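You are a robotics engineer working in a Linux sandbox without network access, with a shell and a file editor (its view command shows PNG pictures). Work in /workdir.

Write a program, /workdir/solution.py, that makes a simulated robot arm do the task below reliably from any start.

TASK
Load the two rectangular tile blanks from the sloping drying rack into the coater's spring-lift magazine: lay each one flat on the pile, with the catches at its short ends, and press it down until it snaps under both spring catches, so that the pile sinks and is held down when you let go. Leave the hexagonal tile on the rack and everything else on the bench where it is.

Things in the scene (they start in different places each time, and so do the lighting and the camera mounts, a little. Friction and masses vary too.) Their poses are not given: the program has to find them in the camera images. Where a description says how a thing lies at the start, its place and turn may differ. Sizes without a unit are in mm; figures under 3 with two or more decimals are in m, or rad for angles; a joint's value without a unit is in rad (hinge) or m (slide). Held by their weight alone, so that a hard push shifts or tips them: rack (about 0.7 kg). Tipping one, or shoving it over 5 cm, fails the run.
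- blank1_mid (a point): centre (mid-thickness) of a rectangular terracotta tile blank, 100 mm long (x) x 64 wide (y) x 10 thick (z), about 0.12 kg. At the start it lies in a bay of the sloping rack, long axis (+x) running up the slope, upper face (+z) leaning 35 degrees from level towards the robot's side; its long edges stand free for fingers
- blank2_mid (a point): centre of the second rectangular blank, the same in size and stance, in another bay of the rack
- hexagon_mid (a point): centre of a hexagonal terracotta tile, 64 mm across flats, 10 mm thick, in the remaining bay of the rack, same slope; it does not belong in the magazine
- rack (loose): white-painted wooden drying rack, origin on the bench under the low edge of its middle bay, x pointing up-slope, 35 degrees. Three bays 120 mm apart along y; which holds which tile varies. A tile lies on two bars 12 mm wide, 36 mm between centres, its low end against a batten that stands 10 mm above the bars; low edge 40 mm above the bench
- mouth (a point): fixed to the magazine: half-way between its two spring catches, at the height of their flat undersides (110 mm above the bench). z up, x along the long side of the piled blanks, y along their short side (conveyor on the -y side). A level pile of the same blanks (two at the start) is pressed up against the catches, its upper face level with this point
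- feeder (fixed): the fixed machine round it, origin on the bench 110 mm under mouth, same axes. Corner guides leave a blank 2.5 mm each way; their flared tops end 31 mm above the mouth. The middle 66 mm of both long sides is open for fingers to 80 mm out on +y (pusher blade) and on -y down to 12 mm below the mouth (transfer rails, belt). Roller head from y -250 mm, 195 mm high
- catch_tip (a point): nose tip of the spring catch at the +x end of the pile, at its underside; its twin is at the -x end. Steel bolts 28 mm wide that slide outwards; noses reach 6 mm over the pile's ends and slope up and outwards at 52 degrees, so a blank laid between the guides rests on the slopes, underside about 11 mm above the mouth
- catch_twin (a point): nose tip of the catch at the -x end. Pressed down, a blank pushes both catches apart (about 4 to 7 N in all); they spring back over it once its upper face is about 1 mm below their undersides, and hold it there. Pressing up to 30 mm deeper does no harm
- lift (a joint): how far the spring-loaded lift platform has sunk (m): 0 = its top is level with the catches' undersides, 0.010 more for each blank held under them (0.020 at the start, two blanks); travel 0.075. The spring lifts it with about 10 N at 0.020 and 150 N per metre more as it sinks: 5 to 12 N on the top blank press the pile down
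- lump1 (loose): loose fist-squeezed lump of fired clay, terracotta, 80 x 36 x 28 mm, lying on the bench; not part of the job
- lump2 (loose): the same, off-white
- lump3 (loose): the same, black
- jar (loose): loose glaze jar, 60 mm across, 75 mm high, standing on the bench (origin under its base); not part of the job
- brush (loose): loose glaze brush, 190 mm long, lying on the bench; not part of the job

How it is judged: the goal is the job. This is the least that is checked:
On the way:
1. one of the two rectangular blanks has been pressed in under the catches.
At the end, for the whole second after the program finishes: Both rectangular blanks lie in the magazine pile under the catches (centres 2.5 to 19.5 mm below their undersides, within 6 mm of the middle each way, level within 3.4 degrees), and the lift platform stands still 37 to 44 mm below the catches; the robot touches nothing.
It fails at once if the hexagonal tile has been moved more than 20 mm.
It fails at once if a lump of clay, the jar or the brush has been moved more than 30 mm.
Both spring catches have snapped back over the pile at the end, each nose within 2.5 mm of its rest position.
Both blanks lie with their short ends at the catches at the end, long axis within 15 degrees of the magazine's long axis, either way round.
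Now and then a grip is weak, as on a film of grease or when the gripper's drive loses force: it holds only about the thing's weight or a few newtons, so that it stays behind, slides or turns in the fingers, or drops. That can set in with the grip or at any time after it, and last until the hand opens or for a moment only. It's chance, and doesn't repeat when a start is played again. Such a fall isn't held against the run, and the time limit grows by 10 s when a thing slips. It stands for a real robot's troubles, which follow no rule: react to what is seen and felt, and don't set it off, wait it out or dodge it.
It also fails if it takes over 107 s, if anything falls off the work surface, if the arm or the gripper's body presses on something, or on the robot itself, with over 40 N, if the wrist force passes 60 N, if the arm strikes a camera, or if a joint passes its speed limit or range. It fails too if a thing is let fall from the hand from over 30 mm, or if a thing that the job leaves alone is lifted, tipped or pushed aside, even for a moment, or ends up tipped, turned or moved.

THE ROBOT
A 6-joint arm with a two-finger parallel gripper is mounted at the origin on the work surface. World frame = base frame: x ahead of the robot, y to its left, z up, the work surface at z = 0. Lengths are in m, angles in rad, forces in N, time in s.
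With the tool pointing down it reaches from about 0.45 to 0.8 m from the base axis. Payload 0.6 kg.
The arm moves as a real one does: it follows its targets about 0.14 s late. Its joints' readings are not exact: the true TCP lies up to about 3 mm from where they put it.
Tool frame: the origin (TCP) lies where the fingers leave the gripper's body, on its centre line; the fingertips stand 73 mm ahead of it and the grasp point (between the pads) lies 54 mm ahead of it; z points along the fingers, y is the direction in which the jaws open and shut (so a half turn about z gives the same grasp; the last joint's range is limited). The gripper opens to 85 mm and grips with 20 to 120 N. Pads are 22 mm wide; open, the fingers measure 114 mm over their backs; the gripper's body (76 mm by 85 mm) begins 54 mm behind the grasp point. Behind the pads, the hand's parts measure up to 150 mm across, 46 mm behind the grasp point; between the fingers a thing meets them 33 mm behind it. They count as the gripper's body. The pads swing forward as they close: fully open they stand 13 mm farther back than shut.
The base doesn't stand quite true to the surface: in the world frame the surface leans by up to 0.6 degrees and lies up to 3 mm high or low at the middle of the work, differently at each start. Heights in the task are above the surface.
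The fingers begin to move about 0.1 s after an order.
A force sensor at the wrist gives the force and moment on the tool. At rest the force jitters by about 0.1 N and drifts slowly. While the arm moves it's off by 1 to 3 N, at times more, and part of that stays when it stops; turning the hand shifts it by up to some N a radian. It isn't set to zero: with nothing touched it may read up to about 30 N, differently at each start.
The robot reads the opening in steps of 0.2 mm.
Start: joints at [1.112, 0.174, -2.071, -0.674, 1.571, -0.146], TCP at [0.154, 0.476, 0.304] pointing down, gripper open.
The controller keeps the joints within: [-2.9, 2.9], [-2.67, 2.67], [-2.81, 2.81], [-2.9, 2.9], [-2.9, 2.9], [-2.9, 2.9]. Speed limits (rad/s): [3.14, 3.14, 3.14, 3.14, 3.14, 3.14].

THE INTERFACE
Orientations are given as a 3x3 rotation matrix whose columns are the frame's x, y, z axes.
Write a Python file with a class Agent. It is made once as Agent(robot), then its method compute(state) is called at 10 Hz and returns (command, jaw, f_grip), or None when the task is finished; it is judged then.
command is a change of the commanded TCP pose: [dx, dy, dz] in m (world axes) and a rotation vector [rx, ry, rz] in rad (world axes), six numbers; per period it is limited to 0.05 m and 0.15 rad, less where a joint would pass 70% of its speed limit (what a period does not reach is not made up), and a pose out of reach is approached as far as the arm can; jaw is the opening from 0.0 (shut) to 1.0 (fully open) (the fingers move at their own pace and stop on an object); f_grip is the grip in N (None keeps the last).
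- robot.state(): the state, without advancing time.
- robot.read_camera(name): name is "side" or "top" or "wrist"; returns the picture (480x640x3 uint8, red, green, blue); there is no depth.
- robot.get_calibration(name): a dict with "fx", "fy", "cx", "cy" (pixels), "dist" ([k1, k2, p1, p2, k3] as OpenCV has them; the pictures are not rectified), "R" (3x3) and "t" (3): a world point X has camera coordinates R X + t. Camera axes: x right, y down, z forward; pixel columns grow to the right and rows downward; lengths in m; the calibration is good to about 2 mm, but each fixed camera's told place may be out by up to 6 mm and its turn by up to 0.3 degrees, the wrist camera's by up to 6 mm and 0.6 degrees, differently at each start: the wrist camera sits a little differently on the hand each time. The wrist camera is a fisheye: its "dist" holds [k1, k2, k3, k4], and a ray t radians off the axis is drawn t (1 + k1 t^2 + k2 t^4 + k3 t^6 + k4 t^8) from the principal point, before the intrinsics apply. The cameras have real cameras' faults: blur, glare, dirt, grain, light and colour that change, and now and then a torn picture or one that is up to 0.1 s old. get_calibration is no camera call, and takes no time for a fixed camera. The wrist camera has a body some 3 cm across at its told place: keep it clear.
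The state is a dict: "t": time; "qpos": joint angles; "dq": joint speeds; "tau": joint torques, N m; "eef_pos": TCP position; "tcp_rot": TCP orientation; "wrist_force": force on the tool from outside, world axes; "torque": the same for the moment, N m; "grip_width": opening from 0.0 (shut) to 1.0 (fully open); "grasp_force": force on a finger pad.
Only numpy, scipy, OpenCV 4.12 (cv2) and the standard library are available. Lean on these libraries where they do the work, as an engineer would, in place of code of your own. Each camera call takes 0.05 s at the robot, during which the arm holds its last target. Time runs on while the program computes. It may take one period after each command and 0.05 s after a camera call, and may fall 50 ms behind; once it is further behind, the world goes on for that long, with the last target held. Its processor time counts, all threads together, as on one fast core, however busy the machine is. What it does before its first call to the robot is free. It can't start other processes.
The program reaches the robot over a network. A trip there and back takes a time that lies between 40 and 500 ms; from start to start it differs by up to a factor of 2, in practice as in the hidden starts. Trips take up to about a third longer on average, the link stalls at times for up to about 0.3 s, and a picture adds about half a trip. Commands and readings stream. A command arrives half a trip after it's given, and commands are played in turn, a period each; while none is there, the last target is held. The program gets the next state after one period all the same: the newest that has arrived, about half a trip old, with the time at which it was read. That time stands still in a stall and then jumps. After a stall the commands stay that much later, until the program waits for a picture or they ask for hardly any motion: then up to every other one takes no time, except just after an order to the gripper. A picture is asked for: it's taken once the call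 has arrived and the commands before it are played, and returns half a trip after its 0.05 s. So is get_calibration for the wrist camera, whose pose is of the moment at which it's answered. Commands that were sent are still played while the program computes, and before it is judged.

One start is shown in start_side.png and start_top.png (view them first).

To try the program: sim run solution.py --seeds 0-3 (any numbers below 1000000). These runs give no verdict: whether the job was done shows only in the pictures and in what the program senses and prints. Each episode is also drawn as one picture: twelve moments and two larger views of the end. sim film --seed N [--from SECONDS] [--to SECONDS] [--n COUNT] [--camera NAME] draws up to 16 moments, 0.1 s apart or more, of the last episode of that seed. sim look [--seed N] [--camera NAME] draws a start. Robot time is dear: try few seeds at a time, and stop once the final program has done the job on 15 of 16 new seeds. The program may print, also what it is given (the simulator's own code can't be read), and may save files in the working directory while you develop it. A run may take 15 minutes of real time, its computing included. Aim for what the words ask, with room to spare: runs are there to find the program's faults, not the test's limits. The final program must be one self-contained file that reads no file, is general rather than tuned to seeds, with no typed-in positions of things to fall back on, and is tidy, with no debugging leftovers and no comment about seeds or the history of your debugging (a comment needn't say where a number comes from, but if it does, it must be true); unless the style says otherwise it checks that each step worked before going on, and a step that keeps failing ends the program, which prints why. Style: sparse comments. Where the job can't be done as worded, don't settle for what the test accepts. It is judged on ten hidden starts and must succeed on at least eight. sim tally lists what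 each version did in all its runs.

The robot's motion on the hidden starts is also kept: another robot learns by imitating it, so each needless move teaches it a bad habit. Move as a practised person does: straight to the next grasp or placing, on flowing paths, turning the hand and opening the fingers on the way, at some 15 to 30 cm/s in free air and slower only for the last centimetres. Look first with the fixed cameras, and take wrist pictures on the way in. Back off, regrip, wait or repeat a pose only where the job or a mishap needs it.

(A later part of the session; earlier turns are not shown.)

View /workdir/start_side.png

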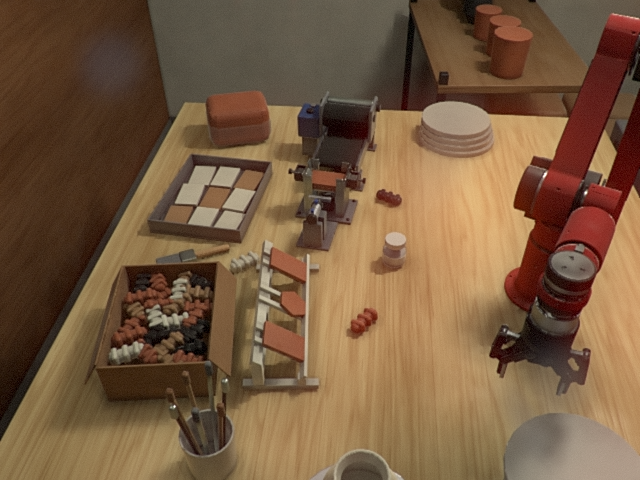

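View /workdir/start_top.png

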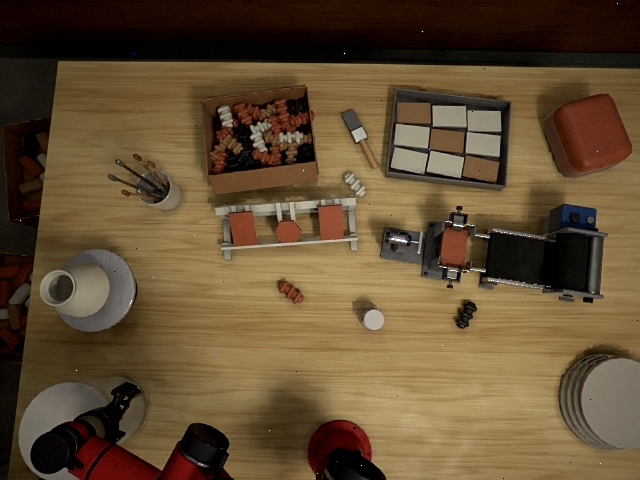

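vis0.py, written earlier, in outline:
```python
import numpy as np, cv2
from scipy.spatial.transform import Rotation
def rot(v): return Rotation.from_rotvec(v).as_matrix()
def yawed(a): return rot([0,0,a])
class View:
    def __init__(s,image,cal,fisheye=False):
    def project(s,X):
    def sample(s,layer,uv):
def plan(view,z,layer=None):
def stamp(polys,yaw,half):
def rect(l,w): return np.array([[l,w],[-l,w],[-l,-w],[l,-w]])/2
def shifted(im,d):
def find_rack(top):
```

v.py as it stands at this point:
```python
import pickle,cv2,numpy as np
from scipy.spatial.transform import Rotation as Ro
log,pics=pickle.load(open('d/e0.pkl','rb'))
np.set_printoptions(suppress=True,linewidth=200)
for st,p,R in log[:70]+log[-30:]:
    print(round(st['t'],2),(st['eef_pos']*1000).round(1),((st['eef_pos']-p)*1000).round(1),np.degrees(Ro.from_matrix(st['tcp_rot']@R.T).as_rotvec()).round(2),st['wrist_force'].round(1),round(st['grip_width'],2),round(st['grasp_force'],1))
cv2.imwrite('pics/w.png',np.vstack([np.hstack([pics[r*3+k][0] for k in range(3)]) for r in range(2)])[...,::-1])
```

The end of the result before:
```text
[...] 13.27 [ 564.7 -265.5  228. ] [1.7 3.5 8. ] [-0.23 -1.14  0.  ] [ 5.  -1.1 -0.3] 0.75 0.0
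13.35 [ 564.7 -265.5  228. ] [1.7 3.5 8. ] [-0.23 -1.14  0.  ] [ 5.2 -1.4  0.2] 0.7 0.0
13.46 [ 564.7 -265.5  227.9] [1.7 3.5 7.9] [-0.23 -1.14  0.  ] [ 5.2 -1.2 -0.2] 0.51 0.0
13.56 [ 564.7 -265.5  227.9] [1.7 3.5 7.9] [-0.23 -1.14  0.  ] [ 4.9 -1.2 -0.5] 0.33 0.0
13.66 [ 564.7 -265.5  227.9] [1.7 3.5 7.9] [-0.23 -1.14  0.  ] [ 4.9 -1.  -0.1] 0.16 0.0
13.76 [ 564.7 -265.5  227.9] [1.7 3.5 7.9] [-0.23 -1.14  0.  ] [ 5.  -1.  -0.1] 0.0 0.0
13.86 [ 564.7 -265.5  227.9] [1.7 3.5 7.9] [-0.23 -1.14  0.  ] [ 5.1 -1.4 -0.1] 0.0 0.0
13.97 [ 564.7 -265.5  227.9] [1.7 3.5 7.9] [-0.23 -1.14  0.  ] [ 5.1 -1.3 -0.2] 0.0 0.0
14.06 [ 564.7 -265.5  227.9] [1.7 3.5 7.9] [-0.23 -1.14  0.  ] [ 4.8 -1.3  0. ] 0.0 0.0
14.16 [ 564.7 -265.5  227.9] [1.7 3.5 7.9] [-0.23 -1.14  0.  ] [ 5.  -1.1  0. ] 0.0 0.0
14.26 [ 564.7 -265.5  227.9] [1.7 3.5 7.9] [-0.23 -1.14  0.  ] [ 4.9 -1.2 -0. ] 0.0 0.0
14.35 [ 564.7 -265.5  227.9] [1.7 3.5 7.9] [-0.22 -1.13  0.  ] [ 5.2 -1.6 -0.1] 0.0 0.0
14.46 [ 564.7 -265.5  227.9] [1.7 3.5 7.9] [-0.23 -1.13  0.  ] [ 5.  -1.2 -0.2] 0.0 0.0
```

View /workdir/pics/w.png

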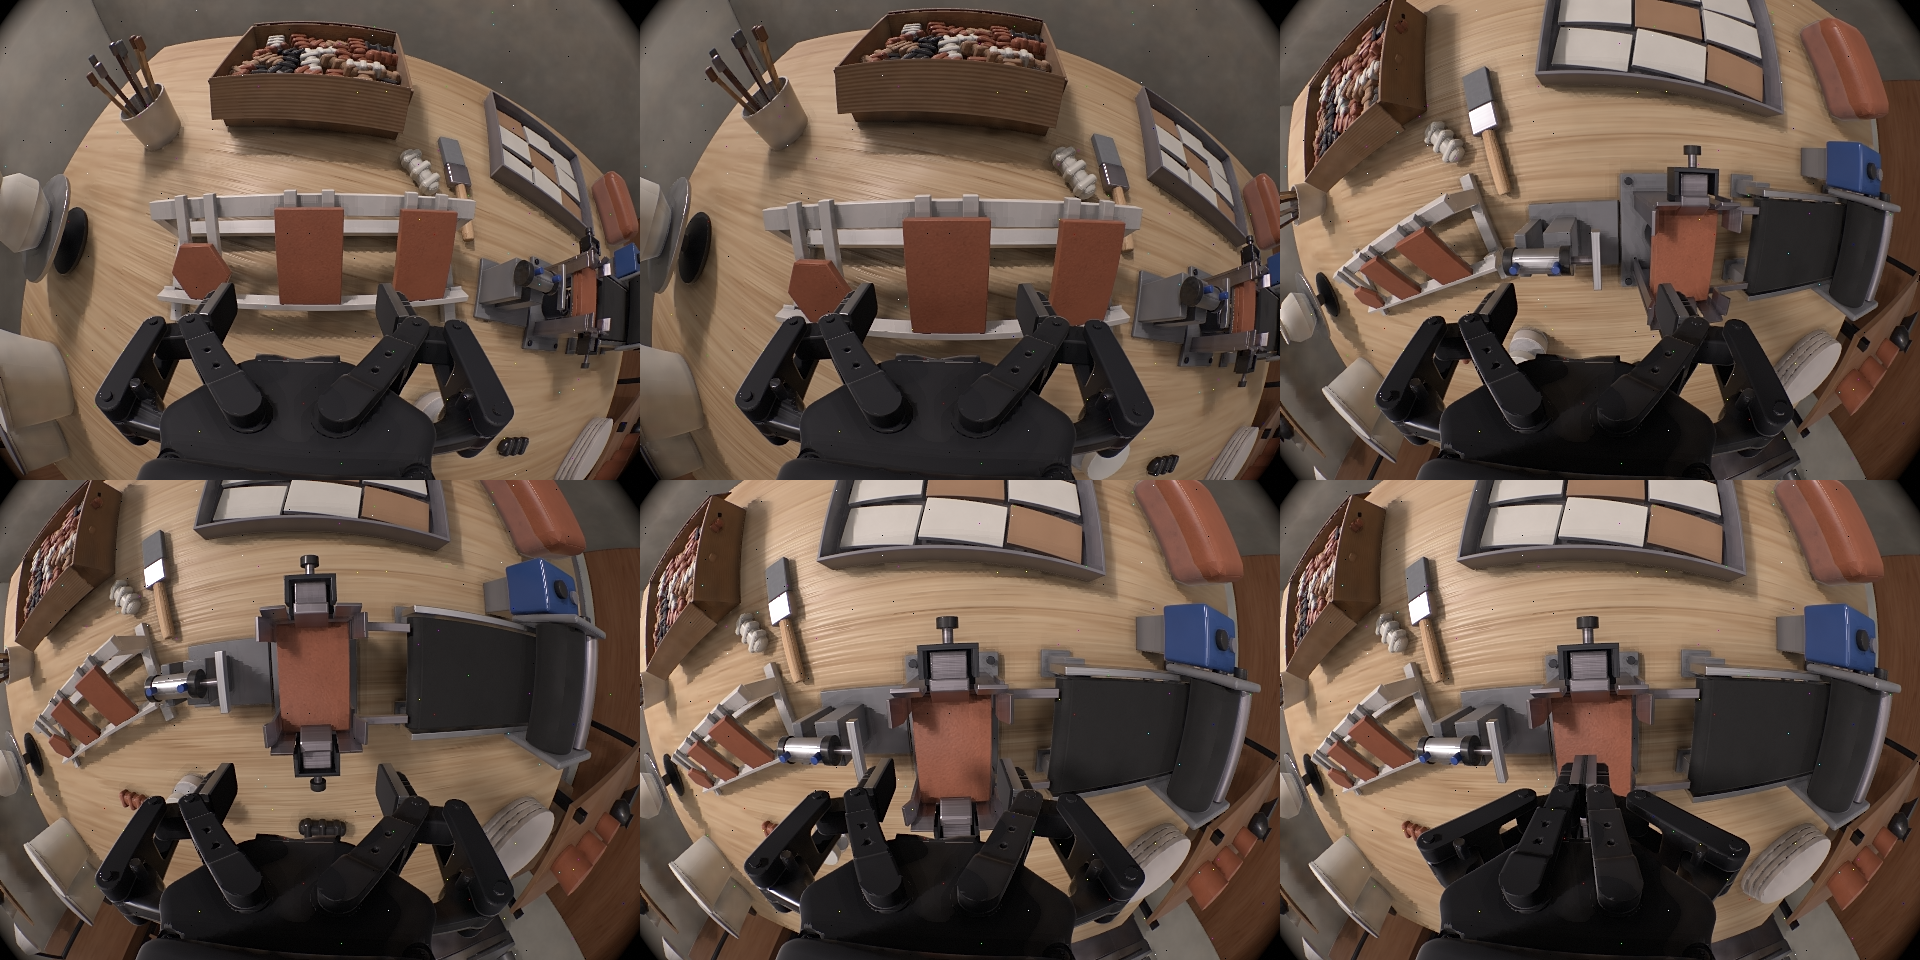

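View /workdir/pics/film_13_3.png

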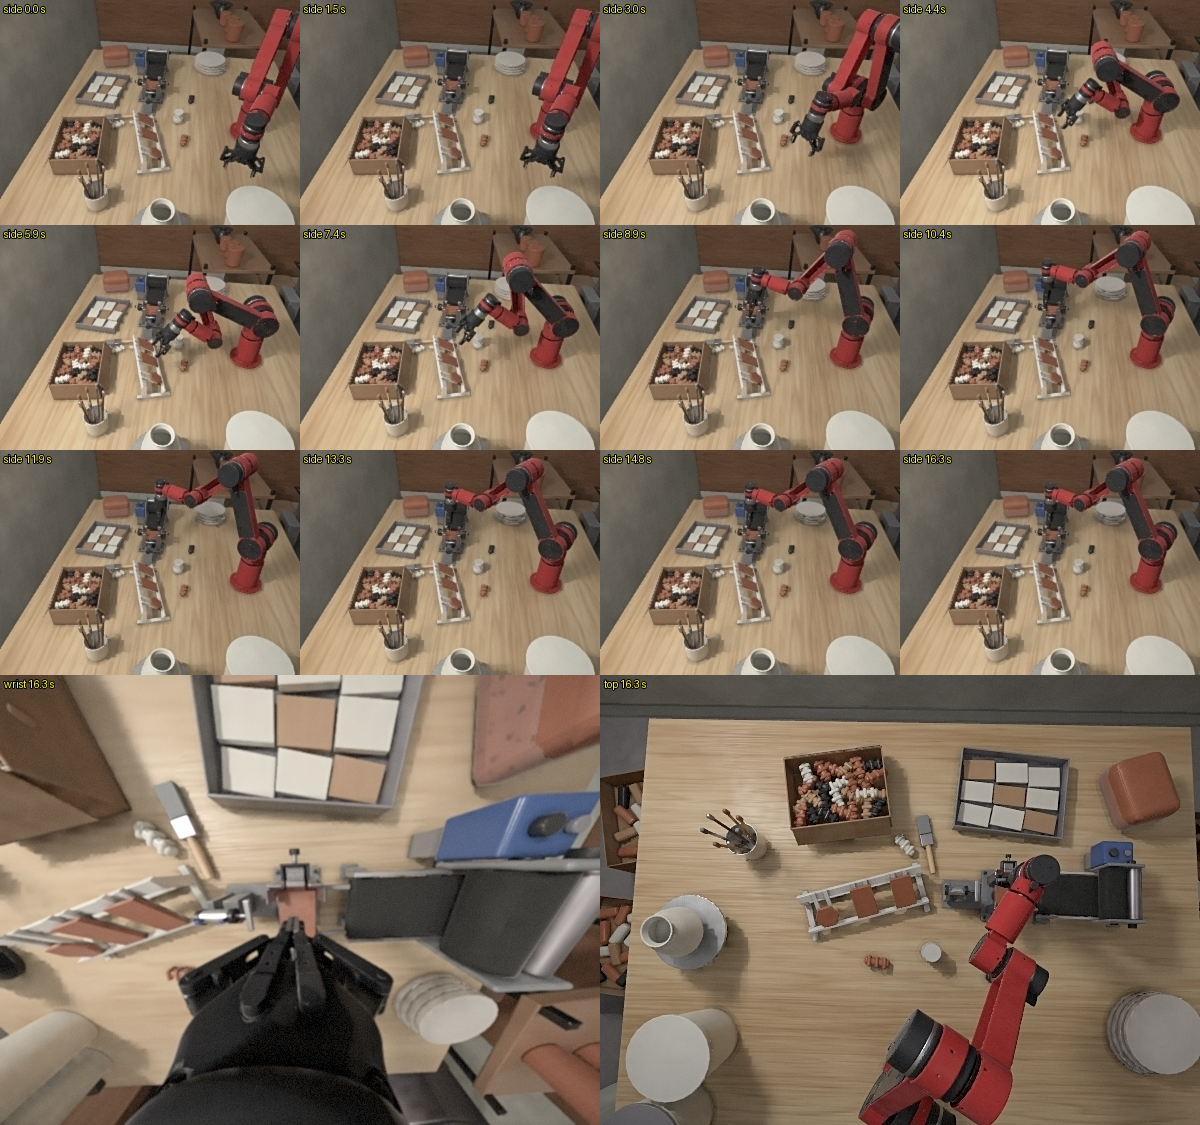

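```bash
cd /workdir; cat > kin.py <<'E'
import pickle,numpy as np
from scipy.spatial.transform import Rotation as Ro
from scipy.optimize import least_squares
log,pics=pickle.load(open('d/e0.pkl','rb'))
np.set_printoptions(suppress=True,linewidth=200,precision=4)
def fk(q,g):
    d1,a2,a3,d4,d5,d6=g
    Rz=Ro.from_rotvec([0,0,q[0]]).as_matrix()
    a=q[1]; b=q[1]-q[2]; c=q[1]-q[2]+q[3]
    u=lambda t:np.array([np.sin(t),0,np.cos(t)])
    e=np.array([0,0,d1])+a2*u(a); w=e+a3*u(b); w5=w+d5*u(c)+[0,d4,0]
    z=u(c+np.pi/2)*np.sin(q[4])+np.array([0,1,0])*np.cos(q[4])*S
    return Rz@(w5+d6*z),Rz@z,Rz@w,Rz@w5
for S in(1,-1):
    r=least_squares(lambda g:np.concatenate([fk(s['qpos'],g)[0]-s['eef_pos'] for s,_,_ in log]),[.2,.4,.4,0,.1,.2])
    print(S,r.x,np.abs(r.fun).max(),max(np.abs(fk(s['qpos'],r.x)[1]-s['tcp_rot'][:,2]).max() for s,_,_ in log))
for s in [log[0][0]]+[p[2] for p in pics]: print(s['qpos'],s['eef_pos'],s['tcp_rot'][:,2])
E
python3 kin.py; sim film --seed 3 --from 6.2 --to 6.4 --n 1 --camera side;  sim film --seed 3 --from 6.2 --to 6.4 --n 1 --camera top
```

```text
1 [0.1331 0.3746 0.2391 0.0819 0.2407 0.0555] 0.020678182399707506 0.29015613798382067
-1 [0.2916 0.3564 0.2867 0.0724 0.2091 0.1599] 6.641598382373104e-11 5.967448757360216e-16
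[ 1.1116  0.1796 -2.08   -0.6685  1.5708 -0.1462] [0.1526 0.472  0.296 ] [-0.009  -0.0182 -0.9998]
[ 0.0759  1.0222 -2.5337 -2.6068  1.6875 -0.1662] [0.443  0.125  0.2078] [ 0.5679  0.16   -0.8074]
[ 0.0905  1.1402 -2.3795 -2.5721  1.6789 -0.1539] [0.4706 0.1327 0.1669] [ 0.5681  0.1598 -0.8073]
[-0.4219  0.4876 -1.8217 -0.7574  1.5754 -0.3707] [ 0.5692 -0.1753  0.2576] [ 0.0192 -0.0035 -0.9998]
[-0.6085  0.4295 -1.9219 -0.7992  1.5788 -0.5577] [ 0.505  -0.262   0.2579] [ 0.0198 -0.004  -0.9998]
[-0.5578  0.6051 -1.7413 -0.7951  1.5781 -0.5062] [ 0.5646 -0.2656  0.2282] [ 0.0204 -0.0041 -0.9998]
[-0.5576  0.6058 -1.7409 -0.7947  1.5779 -0.5061] [ 0.5647 -0.2655  0.2279] [ 0.0197 -0.0039 -0.9998]
picture: /workdir/pics/part_0_3.png
picture: /workdir/pics/part_1_3.png
```

View /workdir/pics/part_0_3.png

```bash
cd /workdir; cat > kin2.py <<'E'
import numpy as np
np.set_printoptions(suppress=True,linewidth=200,precision=3)
from vis0 import *
d1,a2,a3,d4,d5,d6=0.2916,0.3564,0.2867,0.0724,0.2091,0.1599
def ik(p,z):
    w5=p-d6*z; r=np.hypot(*w5[:2]); q0=np.arctan2(w5[1],w5[0])-np.arcsin(d4/r)
    Rz=yawed(q0); zl=Rz.T@z; w=Rz.T@w5
    c=np.arctan2(zl[0],zl[2])-np.pi/2
    w4=w-d5*np.array([np.sin(c),0,np.cos(c)])
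    x,h=w4[0],w4[2]-d1
    q2=-np.arccos((x*x+h*h-a2*a2-a3*a3)/(2*a2*a3))
    q1=np.arctan2(x,h)-np.arctan2(a3*np.sin(-q2),a2+a3*np.cos(q2))
    return np.array([q0,q1,q2,c-q1+q2]),Rz@w4
for x,y,yaw in[(.524,.145,.279),(.494,.163,.349),(.497,.184,-.279),(.548,.091,.07),(.497,.295,.489),(.48,.1,.45),(.48,.1,0)]:
  for tilt in(35,20,10):
    Rt=yawed(yaw)@rot([0,-SLOPE,0]); z=-(yawed(yaw)@rot([0,-np.radians(tilt),0]))[:,2]
    o=[]
    for k in(-1,1):
      c=np.array([x,y,FACE_Z])+Rt[:,1]*BAY*k
      for d in(.06,.13):
        q,w=ik(c-z*d,z); o.append(f'{q[2:]} {w[2]:.3f}')
    print(x,y,yaw,tilt,*o)
E
python3 kin2.py
```

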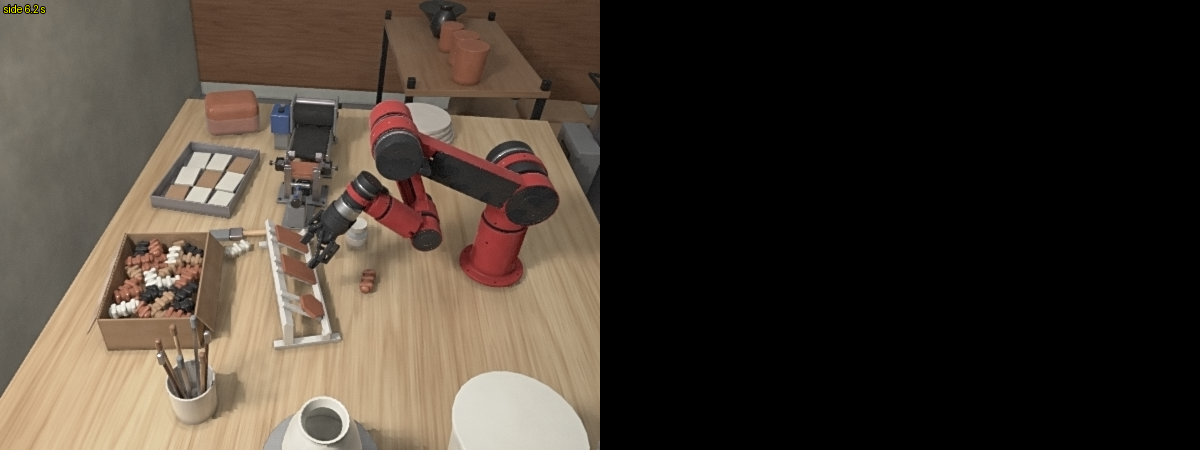

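```text
0.524 0.145 0.279 35 [-2.223 -2.412] 0.146 [-2.443 -2.448] 0.205 [-2.2   -2.461] 0.137 [-2.418 -2.516] 0.195
0.524 0.145 0.279 20 [-2.227 -1.911] 0.217 [-2.345 -1.775] 0.284 [-2.225 -1.952] 0.212 [-2.346 -1.826] 0.278
0.524 0.145 0.279 10 [-2.154 -1.541] 0.260 [-2.195 -1.343] 0.329 [-2.16  -1.565] 0.257 [-2.203 -1.369] 0.326
0.494 0.163 0.349 35 [-2.291 -2.485] 0.148 [-2.513 -2.526] 0.208 [-2.278 -2.571] 0.137 [-2.5   -2.646] 0.195
0.494 0.163 0.349 20 [-2.299 -1.976] 0.218 [-2.416 -1.827] 0.285 [-2.313 -2.049] 0.212 [-2.437 -1.913] 0.278
0.494 0.163 0.349 10 [-2.228 -1.599] 0.260 [-2.267 -1.385] 0.329 [-2.252 -1.645] 0.257 [-2.295 -1.43 ] 0.326
0.497 0.184 -0.279 35 [-2.441 -2.791] 0.143 [-2.662 -2.888] 0.202 [-1.985 -1.956] 0.167 [-2.136 -1.877] 0.230
0.497 0.184 -0.279 20 [-2.505 -2.272] 0.215 [-2.629 -2.094] 0.281 [-1.982 -1.586] 0.230 [-2.06  -1.442] 0.297
0.497 0.184 -0.279 10 [-2.46  -1.841] 0.259 [-2.497 -1.559] 0.328 [-1.926 -1.319] 0.266 [-1.951 -1.145] 0.335
0.548 0.091 0.07 35 [-2.218 -2.447] 0.141 [-2.441 -2.5  ] 0.200 [-2.119 -2.345] 0.139 [-2.33  -2.378] 0.197
0.548 0.091 0.07 20 [-2.23  -1.936] 0.215 [-2.351 -1.806] 0.281 [-2.137 -1.856] 0.213 [-2.253 -1.736] 0.279
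0.548 0.091 0.07 10 [-2.158 -1.554] 0.258 [-2.201 -1.358] 0.327 [-2.07  -1.488] 0.258 [-2.112 -1.308] 0.327
0.497 0.295 0.489 35 [-2.131 -2.328] 0.142 [-2.35  -2.365] 0.201 [-2.068 -2.296] 0.138 [-2.281 -2.332] 0.196
0.497 0.295 0.489 20 [-2.131 -1.834] 0.215 [-2.251 -1.715] 0.281 [-2.08  -1.809] 0.213 [-2.199 -1.698] 0.279
0.497 0.295 0.489 10 [-2.055 -1.469] 0.259 [-2.099 -1.291] 0.328 [-2.01  -1.445] 0.257 [-2.054 -1.274] 0.326
0.48 0.1 0.45 35 [-2.324 -2.381] 0.163 [-2.528 -2.354] 0.226 [-2.448 -2.85 ] 0.139 [-2.689 -3.021] 0.197
0.48 0.1 0.45 20 [-2.311 -1.913] 0.227 [-2.413 -1.737] 0.294 [-2.504 -2.293] 0.213 [-2.641 -2.138] 0.279
0.48 0.1 0.45 10 [-2.239 -1.575] 0.264 [-2.271 -1.352] 0.334 [-2.449 -1.838] 0.258 [-2.491 -1.566] 0.327
0.48 0.1 0 35 [-2.439 -2.82 ] 0.140 [-2.68  -2.979] 0.198 [-2.273 -2.506] 0.143 [-2.479 -2.535] 0.202
0.48 0.1 0 20 [-2.49  -2.265] 0.214 [-2.625 -2.108] 0.280 [-2.307 -2.011] 0.216 [-2.42 -1.86] 0.282
0.48 0.1 0 10 [-2.432 -1.817] 0.258 [-2.474 -1.55 ] 0.327 [-2.252 -1.631] 0.259 [-2.289 -1.411] 0.328
```

```bash
cd /workdir; cat > v.py <<'E'
import pickle,cv2,numpy as np
from vis0 import *
D=[pickle.load(open(f'd/s{i}.pkl','rb')) for i in range(12)]
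out=[]
for d in D:
    v=View(d['wrist'],d['wrist_cal'],True); R=d['st']['tcp_rot'];p=d['st']['eef_pos']
    im=cv2.resize(d['wrist'][265:365,180:440],None,fx=3.8,fy=3.8,interpolation=cv2.INTER_CUBIC)
    im=(255*(im/255.)**.6).astype(np.uint8)
    for s in(1,-1):
        P=np.array([[.011,s*.0425,.03],[.011,s*.0425,.06],[-.011,s*.0425,.06],[-.011,s*.0425,.03]])
        uv=(v.project(P@R.T+p)-[180,265]+.5)*3.8-.5
        cv2.polylines(im,[uv.round().astype(np.int32)],False,(0,255,0))
    out.append(im)
cv2.imwrite('pics/w.png',np.vstack([np.hstack(out[r*2:r*2+2]) for r in range(6)])[...,::-1])
log,pics=pickle.load(open('d/e0.pkl','rb'))
cv2.imwrite('pics/z.png',np.vstack([np.hstack([cv2.resize(pics[i][0][y:y+200,x:x+220],None,fx=4.5,fy=4.5,interpolation=cv2.INTER_CUBIC) for i,x,y in r]) for r in[[(1,200,170),(2,290,150)],[(3,200,100),(4,200,160)]]])[...,::-1])
E
python3 v.py
```

View /workdir/pics/w.png

View /workdir/pics/z.png

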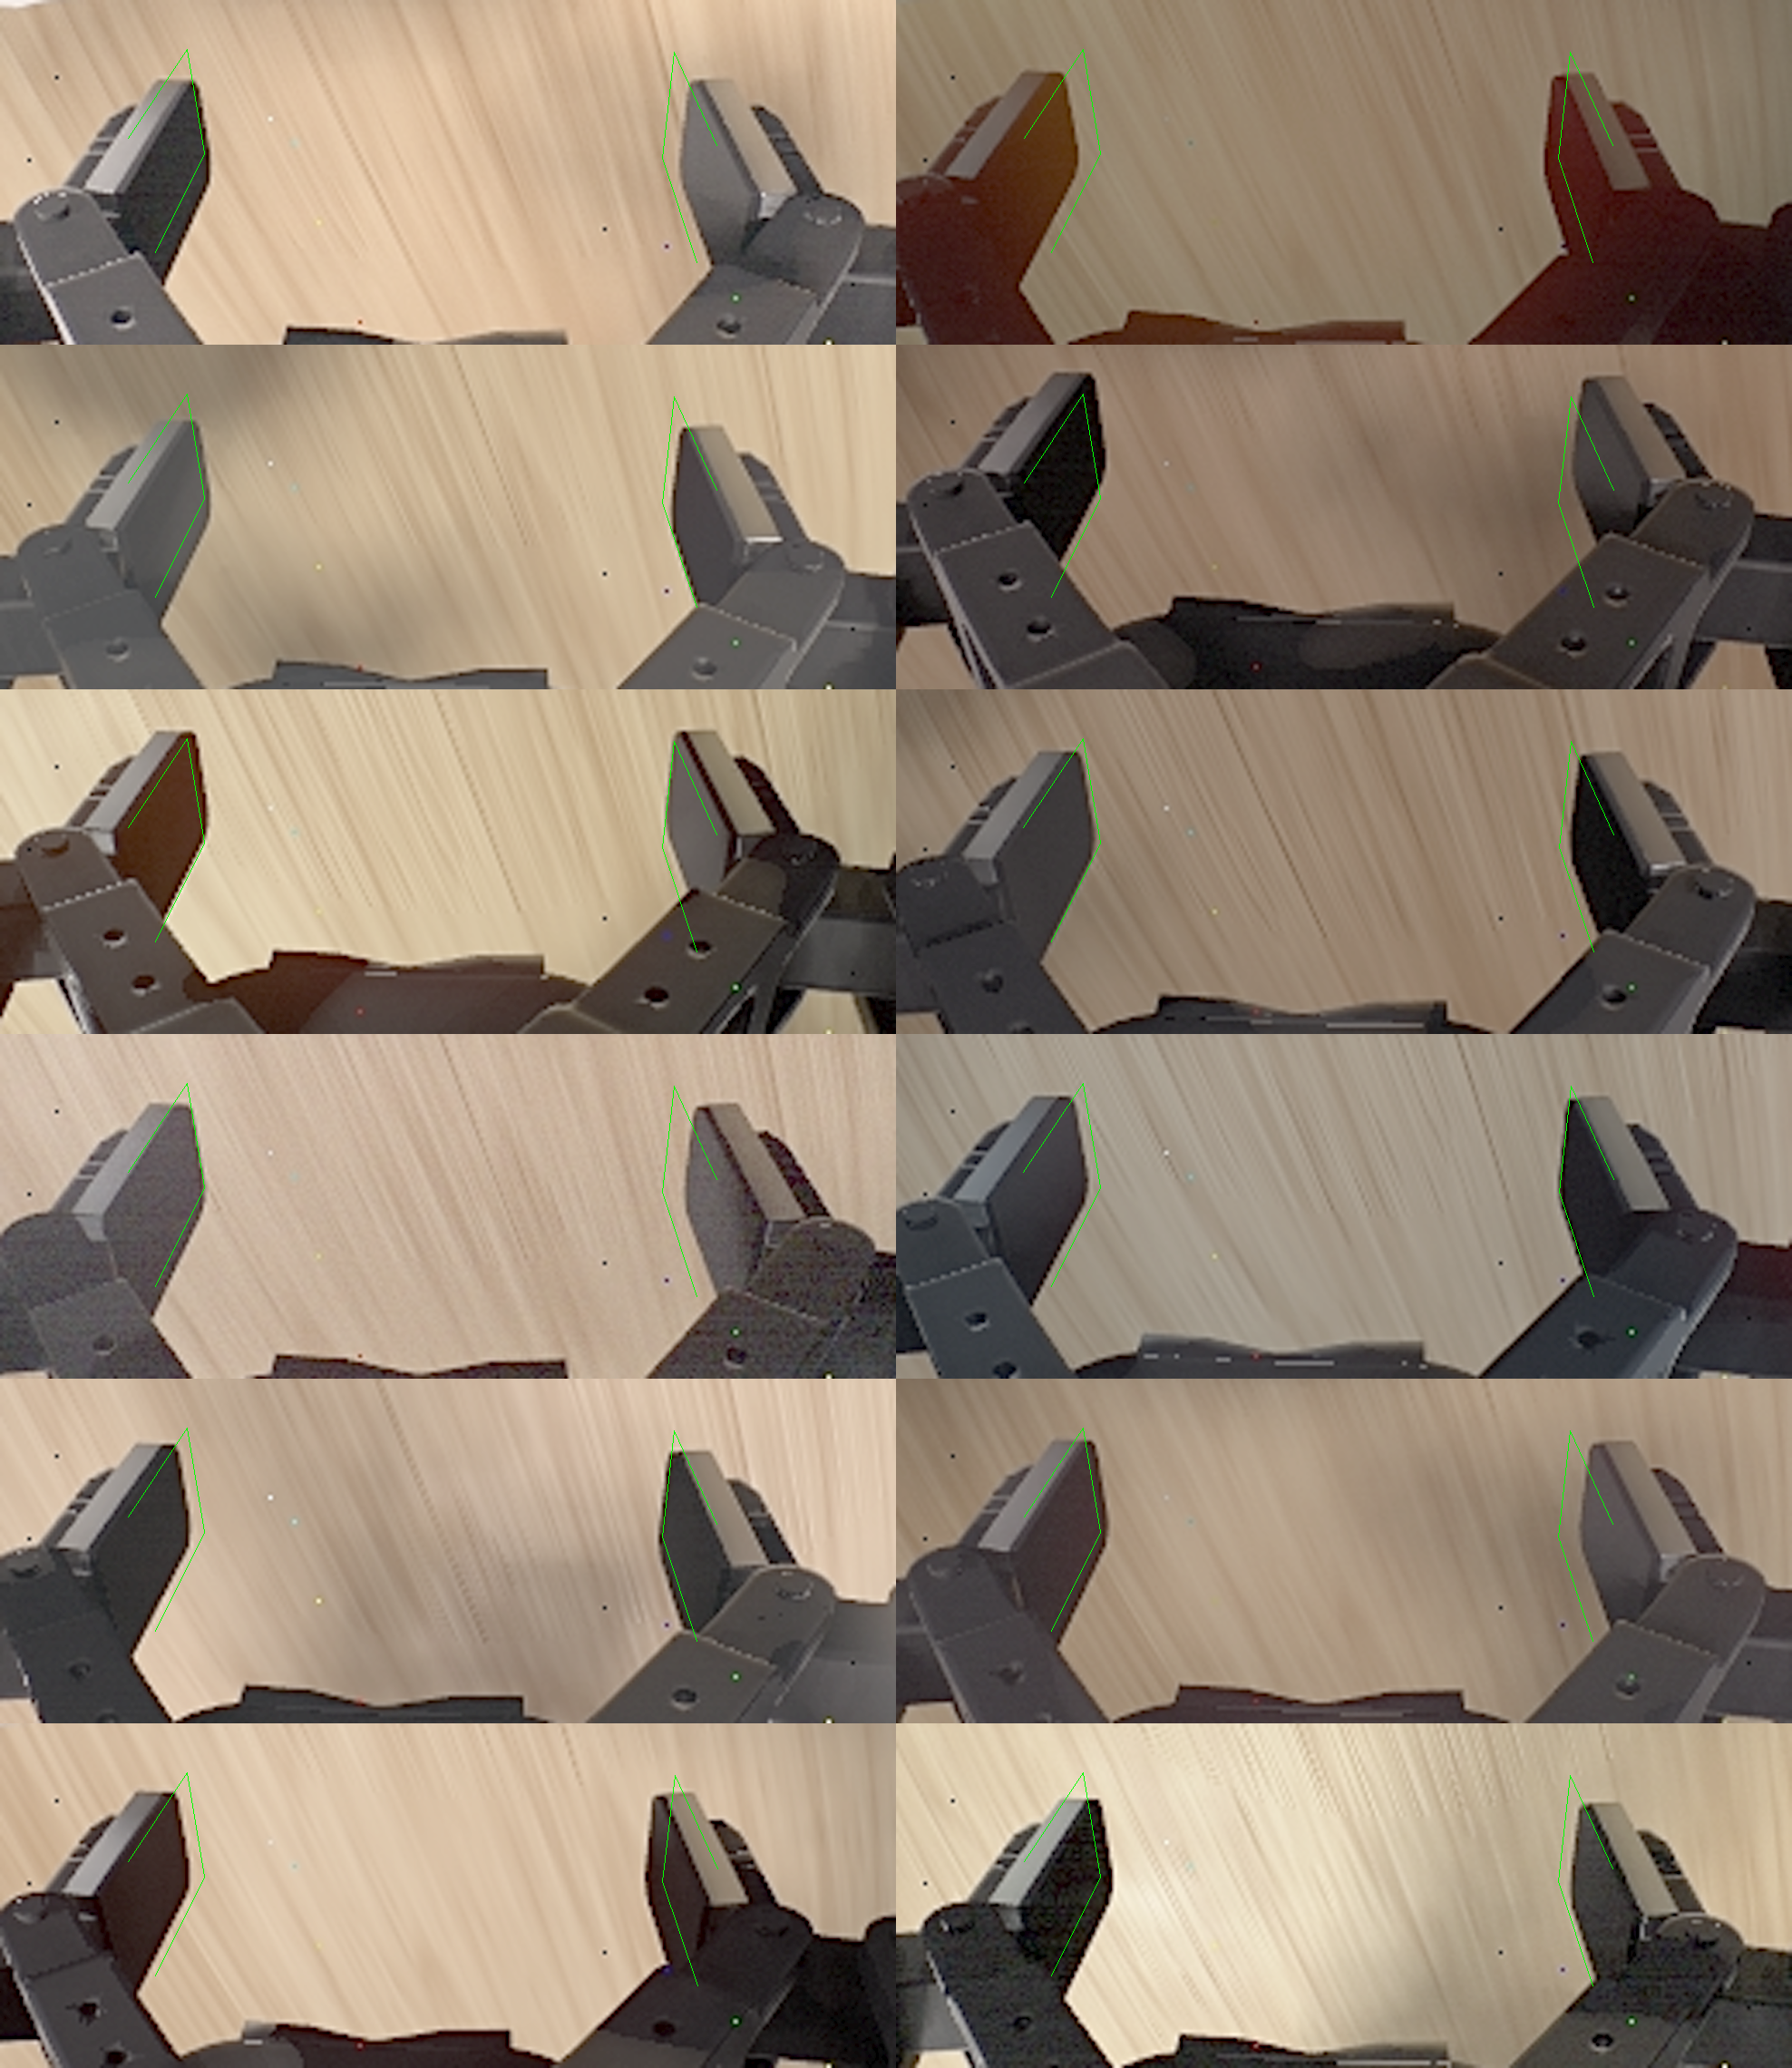

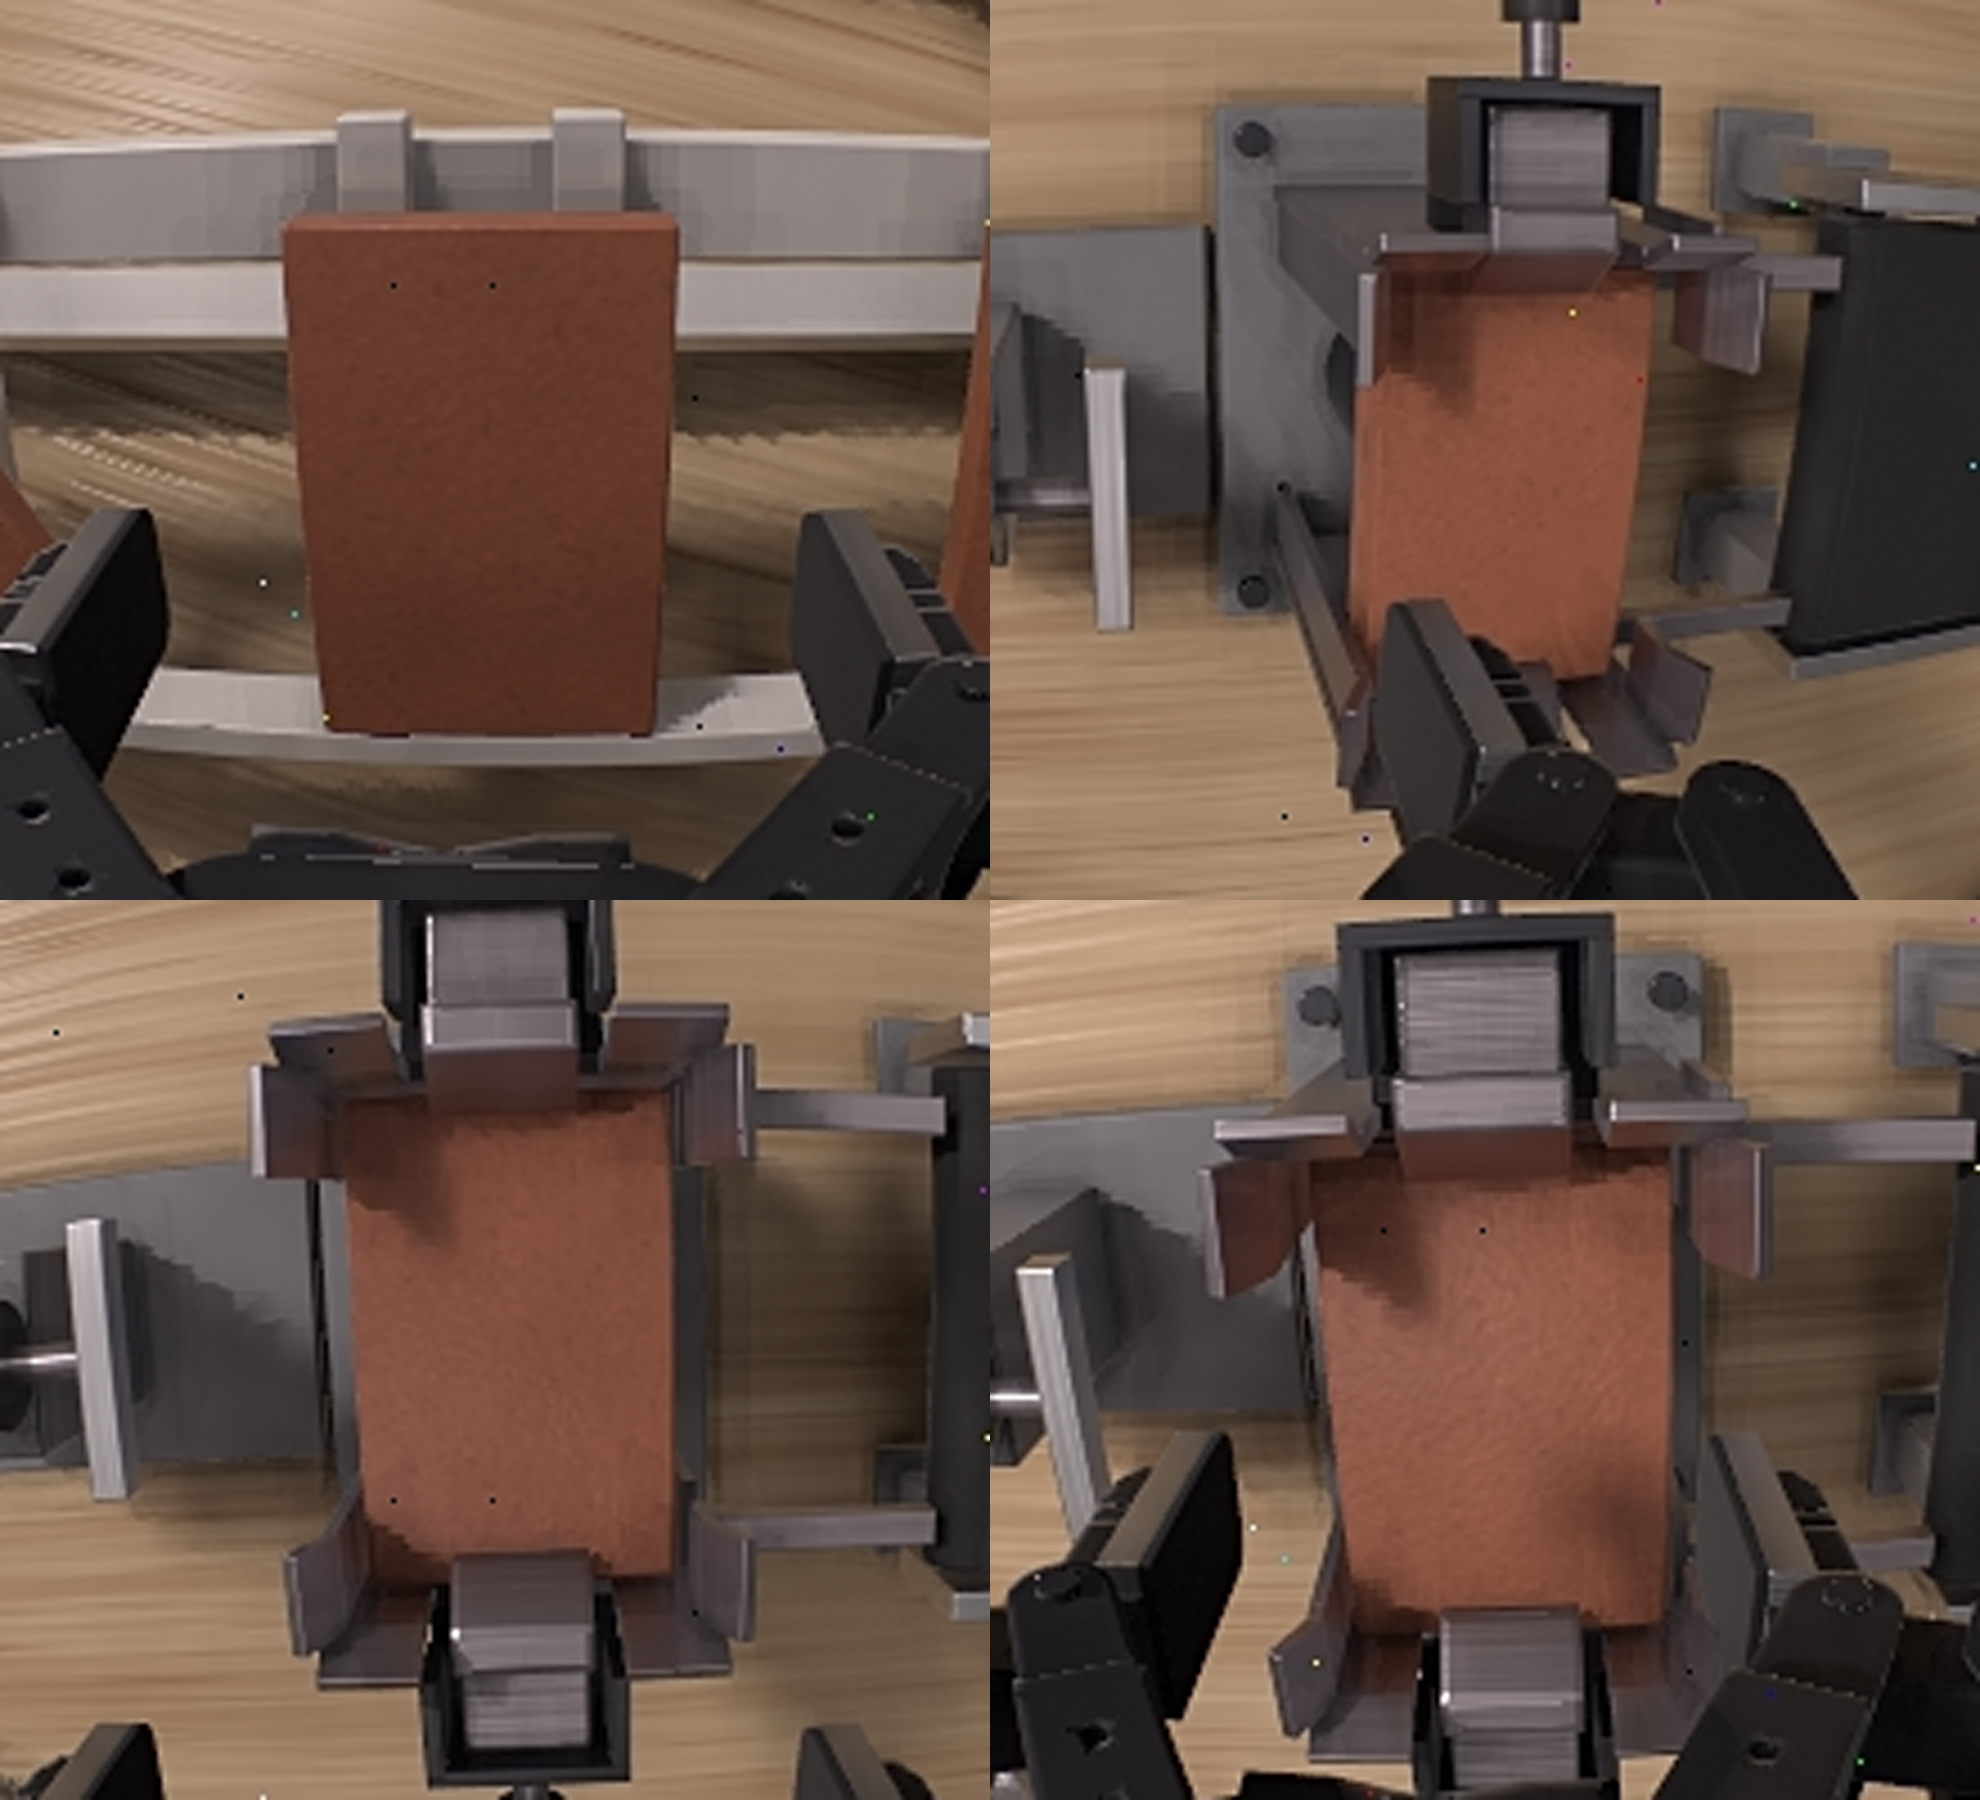

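```bash
cd /workdir; cat > p1.py <<'E'
"""Loads the two rectangular blanks from the drying rack into the spring-lift magazine.

Poses are 4x4 matrices. A blank's frame sits in the middle of its upper face, x along it, z up.
"""
import cv2
import numpy as np
from scipy.ndimage import convolve1d, uniform_filter1d
from scipy.optimize import least_squares
from scipy.spatial.transform import Rotation

LENGTH, WIDTH, THICK = 0.100, 0.064, 0.010
EDGE_ROUNDING = 0.0002
SLOPE, BAY = np.radians(35), 0.120
RACK_FACE_Z = 0.040 + LENGTH / 2 * np.sin(SLOPE) + THICK * np.cos(SLOPE)
MOUTH_Z, NOSE_X, GUIDE_TOP = 0.110, 0.044, 0.031
STROKE, PAD_HALF = 0.085, 0.011
TIPS_OPEN, TIPS_HOLDING, TIPS_SHUT = 0.060, 0.067, 0.073
MM, DEG = 0.001, np.pi / 180
inv = np.linalg.inv


def pose(position=(0, 0, 0), rotvec=(0, 0, 0)):
    T = np.eye(4)
    T[:3, :3] = Rotation.from_rotvec(rotvec).as_matrix()
    T[:3, 3] = position
    return T


def frame(R, position):
    T = pose(position)
    T[:3, :3] = R
    return T


def rotvec(T):
    return Rotation.from_matrix(T[:3, :3]).as_rotvec()


def apply(T, points):
    return points @ T[:3, :3].T + T[:3, 3]


def heading(T):
    return np.arctan2(T[1, 0], T[0, 0])


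def level(position, yaw):
    return pose(position, (0, 0, yaw))


def raised(T, height):
    return pose((0, 0, height)) @ T


# ---------------------------------------------------------------- pictures

class View:
    """A picture with the camera's pose in the frame that things are measured in."""

    def __init__(self, image, cal, camera=None):
        self.fisheye = len(cal["dist"]) == 4
        self.cal = cal
        self.camera = inv(frame(cal["R"], cal["t"])) if camera is None else camera
        self.rgb = cv2.GaussianBlur(image.astype(np.float32), (0, 0), 0.7)
        r, g = self.rgb[..., 0], self.rgb[..., 1]
        self.red = (r - g) / (r + g + 80)
        self.dark = -np.log(g + 20)

    def project(self, points):
        c, k = self.cal, self.cal["dist"]
        P = (points - self.camera[:3, 3]) @ self.camera[:3, :3]
        r = np.hypot(P[..., 0], P[..., 1]) + 1e-12
        if self.fisheye:
            a = np.arctan2(r, P[..., 2])
            radius = a * np.polyval([k[3], k[2], k[1], k[0], 1], a * a)
        else:
            a = r / P[..., 2]
            radius = a * np.polyval([k[4], k[1], k[0], 1], np.minimum(a * a, 1.2))
        return P[..., :2] * (radius / r)[..., None] * [c["fx"], c["fy"]] + [c["cx"], c["cy"]]


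def sample(layer, pixels):
    return cv2.remap(layer, pixels.astype(np.float32), None, cv2.INTER_LINEAR,
                     borderMode=cv2.BORDER_REPLICATE)


def outline(segments, spacing=0.003):
    """Rows of (point, direction, outward direction) along (start, end, outward) segments."""
    rows = []
    for a, b, out in np.array(segments, float):
        length = np.linalg.norm(b - a)
        rows += [(p, (b - a) / length, out) for p in np.linspace(a, b, max(3, int(length / spacing)))]
    return np.array(rows)


def blank_outline(eye):
    """The silhouette of a blank seen from a point given in its own frame."""
    half = np.array([LENGTH, WIDTH, THICK]) / 2 - EDGE_ROUNDING
    centre, axes, segments = np.array([0, 0, -THICK / 2]), np.eye(3), []
    for i, j, k in ((0, 1, 2), (1, 2, 0), (2, 0, 1)):
        for sj, sk in ((1, 1), (1, -1), (-1, 1), (-1, -1)):
            if (sj * (eye - centre)[j] > half[j]) != (sk * (eye - centre)[k] > half[k]):
                out = sj * axes[j] + sk * axes[k]
                mid, reach = centre + out * half, axes[i] * (half[i] - 0.003)
                segments.append((mid - reach, mid + reach, out))
    return outline(segments)


def pile_outline(eye):
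    """What the guides and catches leave visible of the top blank of the pile."""
    x, y = LENGTH / 2, WIDTH / 2 - EDGE_ROUNDING
    segments = []
    for s in (1, -1):
        segments += [((-0.036, s * y, 0), (0.036, s * y, 0), (0, s, 0)),
                     ((s * NOSE_X, -0.011, 0), (s * NOSE_X, 0.011, 0), (s, 0, 0)),
                     ((s * x, 0.019, 0), (s * x, 0.029, 0), (s, 0, 0)),
                     ((s * x, -0.019, 0), (s * x, -0.029, 0), (s, 0, 0))]
    return outline(segments, 0.002)


def pad_outline(eye):
    """The silhouette of the open fingers' pads, in the tool frame."""
    x, y, z = PAD_HALF, STROKE / 2, TIPS_OPEN
    segments = []
    for s in (1, -1):
        segments += [((-x + 0.002, s * y, z), (x - 0.003, s * y, z), (0, -s, 0)),
                     ((-x, s * y, z - 0.004), (-x, s * y, z - 0.020), (0, -s, 0)),
                     ((x, s * (y + 0.002), z), (x, s * (y + 0.005), z), (1, 0, 0))]
    return outline(segments, 0.001)


def find_edges(view, layer, pixels, normals, reach):
    """Along each normal: where the layer falls most steeply, and by how much."""
    step, lap = 0.5, 6
    offsets = np.arange(-reach - lap * step, reach + (lap + 0.5) * step, step)
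    track = pixels[:, None] + normals[:, None] * offsets[:, None]
    fall = convolve1d(sample(layer, track), np.r_[-np.ones(lap), 0, np.ones(lap)] / lap, axis=1)
    at = fall[:, lap:-lap].argmax(1) + lap
    rows, near = np.arange(len(at)), np.arange(-lap, lap + 1)
    # The mix of the two sides' colours places the edge more finely than the layer does.
    colours = sample(view.rgb, track)[rows[:, None], at[:, None] + near]
    contrast = colours[:, :2].mean(1) - colours[:, -2:].mean(1)
    slope = np.maximum(-np.diff((colours * contrast[:, None]).sum(2)), 0) ** 2 + 1e-9
    shift = slope @ (near[:-1] + 0.5) / slope.sum(1)
    return offsets[at] + shift * step, fall[rows, at]


def fit(view, guess, shape, spread, layer=None, least=0.04, reaches=(16, 8, 4, 2.5)):
    """Moves a pose until its outline lies on the picture's edges.

    spread is the guess's uncertainty along and about its own axes. Returns the pose and the
    share of the outline that found an edge.
    """
    layer = view.red if layer is None else layer
    spread, x = np.array(spread), np.zeros(6)

    def moved(x):
        return guess @ pose(x[:3] * spread[:3], x[3:] * spread[3:])

    for reach in reaches:
        T = moved(x)
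        points, along, out = shape(apply(inv(T), view.camera[:3, 3])).transpose(1, 0, 2)
        pixels = view.project(apply(T, points))
        normals = (view.project(apply(T, points + MM * along)) - pixels)[:, ::-1] * [1, -1]
        outward = view.project(apply(T, points + MM * out)) - pixels
        normals *= (np.sign((normals * outward).sum(1)) / np.linalg.norm(normals, axis=1))[:, None]
        offsets, falls = find_edges(view, layer, pixels, normals, reach)
        seen = falls > least
        scale = max(reach / 6, 0.5)

        def misses(x):
            return ((view.project(apply(moved(x), points)) - pixels) * normals).sum(1) - offsets

        def residuals(x):
            m = misses(x)[seen] / scale
            return np.r_[np.sign(m) * np.sqrt(np.log1p(m * m)), x]

        x = least_squares(residuals, x, max_nfev=12, ftol=1e-3).x
    return moved(x), np.mean(seen & (np.abs(misses(x)) < 1.0))


E
cat > t1.py <<'E'
import pickle,time
exec(open('p1.py').read())
np.set_printoptions(suppress=True,linewidth=200,precision=2)
def tcp(st): return frame(st['tcp_rot'],st['eef_pos'])
def calib(im,cal,st):
    m=inv(tcp(st))@inv(frame(cal['R'],cal['t']))
    v=View(im,cal,m); t=time.time()
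    c=pose((0,0,TIPS_OPEN))
    T,q=fit(v,np.eye(4),pad_outline,[4*MM]*3+[.01*DEG,.01*DEG,.4*DEG],v.dark,0.15)
    print(T[:3,3]*1000,rotvec(T)/DEG,round(q,2),round(time.time()-t,3))
    return inv(T)@m,T
Ts=[]
for i in range(12):
    d=pickle.load(open(f'd/s{i}.pkl','rb')); Ts.append(calib(d['wrist'],d['wrist_cal'],d['st'])[1][:3,3])
print(np.mean(Ts,0)*1000,np.std(Ts,0)*1000)
d=pickle.load(open(f'd/s5.pkl','rb')); mount,_=calib(d['wrist'],d['wrist_cal'],d['st'])
log,pics=pickle.load(open('d/e0.pkl','rb'))
for im,cal,st in pics[:4]: calib(im,cal,st)
g=level((.524,.145,RACK_FACE_Z),.279)@pose(rotvec=(0,-SLOPE,0))
for im,cal,st in pics[:2]:
    v=View(im,cal,tcp(st)@mount)
    for sp in (1,20):
        T,q=fit(v,g,blank_outline,[8*MM]*3+[sp*DEG,sp*DEG,4*DEG]); D=inv(g)@T
        print(D[:3,3]*1000,rotvec(D)/DEG,q)
g=level((.563,-.269,MOUTH_Z),-.052)
for im,cal,st in pics[2:5]:
    v=View(im,cal,tcp(st)@mount)
    for sp in (.5,20):
        T,q=fit(v,g,pile_outline,[8*MM]*3+[sp*DEG,sp*DEG,4*DEG]); D=inv(g)@T
        print(D[:3,3]*1000,rotvec(D)/DEG,q)
E
python3 t1.py
```

```text
[-1.95  2.37 -3.19] [ 0.   -0.   -0.45] 0.92 0.014
[-1.19 -3.42 -2.26] [ 0.   -0.   -0.18] 0.92 0.012
[-3.31  1.46 -0.41] [-0.   -0.    0.45] 0.92 0.011
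[5.2  2.02 1.59] [-0.  -0.   0.3] 0.92 0.013
[2.32 0.63 3.27] [ 0.   -0.   -0.45] 0.92 0.012
[ 1.57  0.75 -3.7 ] [ 0.   -0.   -0.09] 0.92 0.011
[ 1.07  2.39 -5.54] [ 0.   -0.   -0.23] 0.92 0.011
[ 0.93 -1.05 -2.51] [ 0.   -0.   -0.21] 0.92 0.011
[-0.18 -1.44 -2.47] [-0.   -0.    0.44] 0.92 0.011
[ 1.11  2.97 -2.67] [-0.   -0.    0.04] 0.92 0.012
[-2.36 -3.19  1.47] [ 0.   -0.   -0.26] 0.92 0.012
[-3.54  2.34  0.57] [-0.   -0.    0.41] 0.92 0.011
[-0.03  0.49 -1.32] [2.46 2.14 2.49]
[ 1.57  0.75 -3.7 ] [ 0.   -0.   -0.09] 0.92 0.011
[ 1.47  0.83 -3.76] [ 0.   -0.    0.02] 0.92 0.011
[ 1.5   0.77 -3.85] [ 0.   -0.   -0.04] 0.75 0.012
[-4.56 -3.03  5.7 ] [ 0.   -0.   -0.31] 0.71 0.013
[ 1.54  0.9  -3.89] [ 0.   -0.   -0.16] 0.92 0.012
[-6.7   3.86 -1.36] [ 0.54 -2.96 -0.45] 0.9528301886792453
[-6.42  3.79 -0.73] [ 0.79 -3.26 -0.37] 0.9622641509433962
[-4.61  3.46 -0.09] [ 0.25 -0.75 -0.02] 0.9622641509433962
[-4.61  3.45 -0.06] [ 0.34 -0.81 -0.02] 0.9622641509433962
[1.87 7.02 8.23] [0.07 0.31 1.29] 0.6403508771929824
[ -0.54   0.84 -10.84] [-21.13  13.39  -2.85] 0.7017543859649122
[ 4.73  0.26 -5.64] [-0.    0.05  1.52] 0.6842105263157895
[ 0.22  1.73 22.77] [-28.15  -1.34   1.23] 0.7192982456140351
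[-6.47  0.27 -1.85] [-0.12  0.55  1.97] 0.6754385964912281
[0.75 1.33 4.6 ] [-14.98   4.55   2.12] 0.5964912280701754
```

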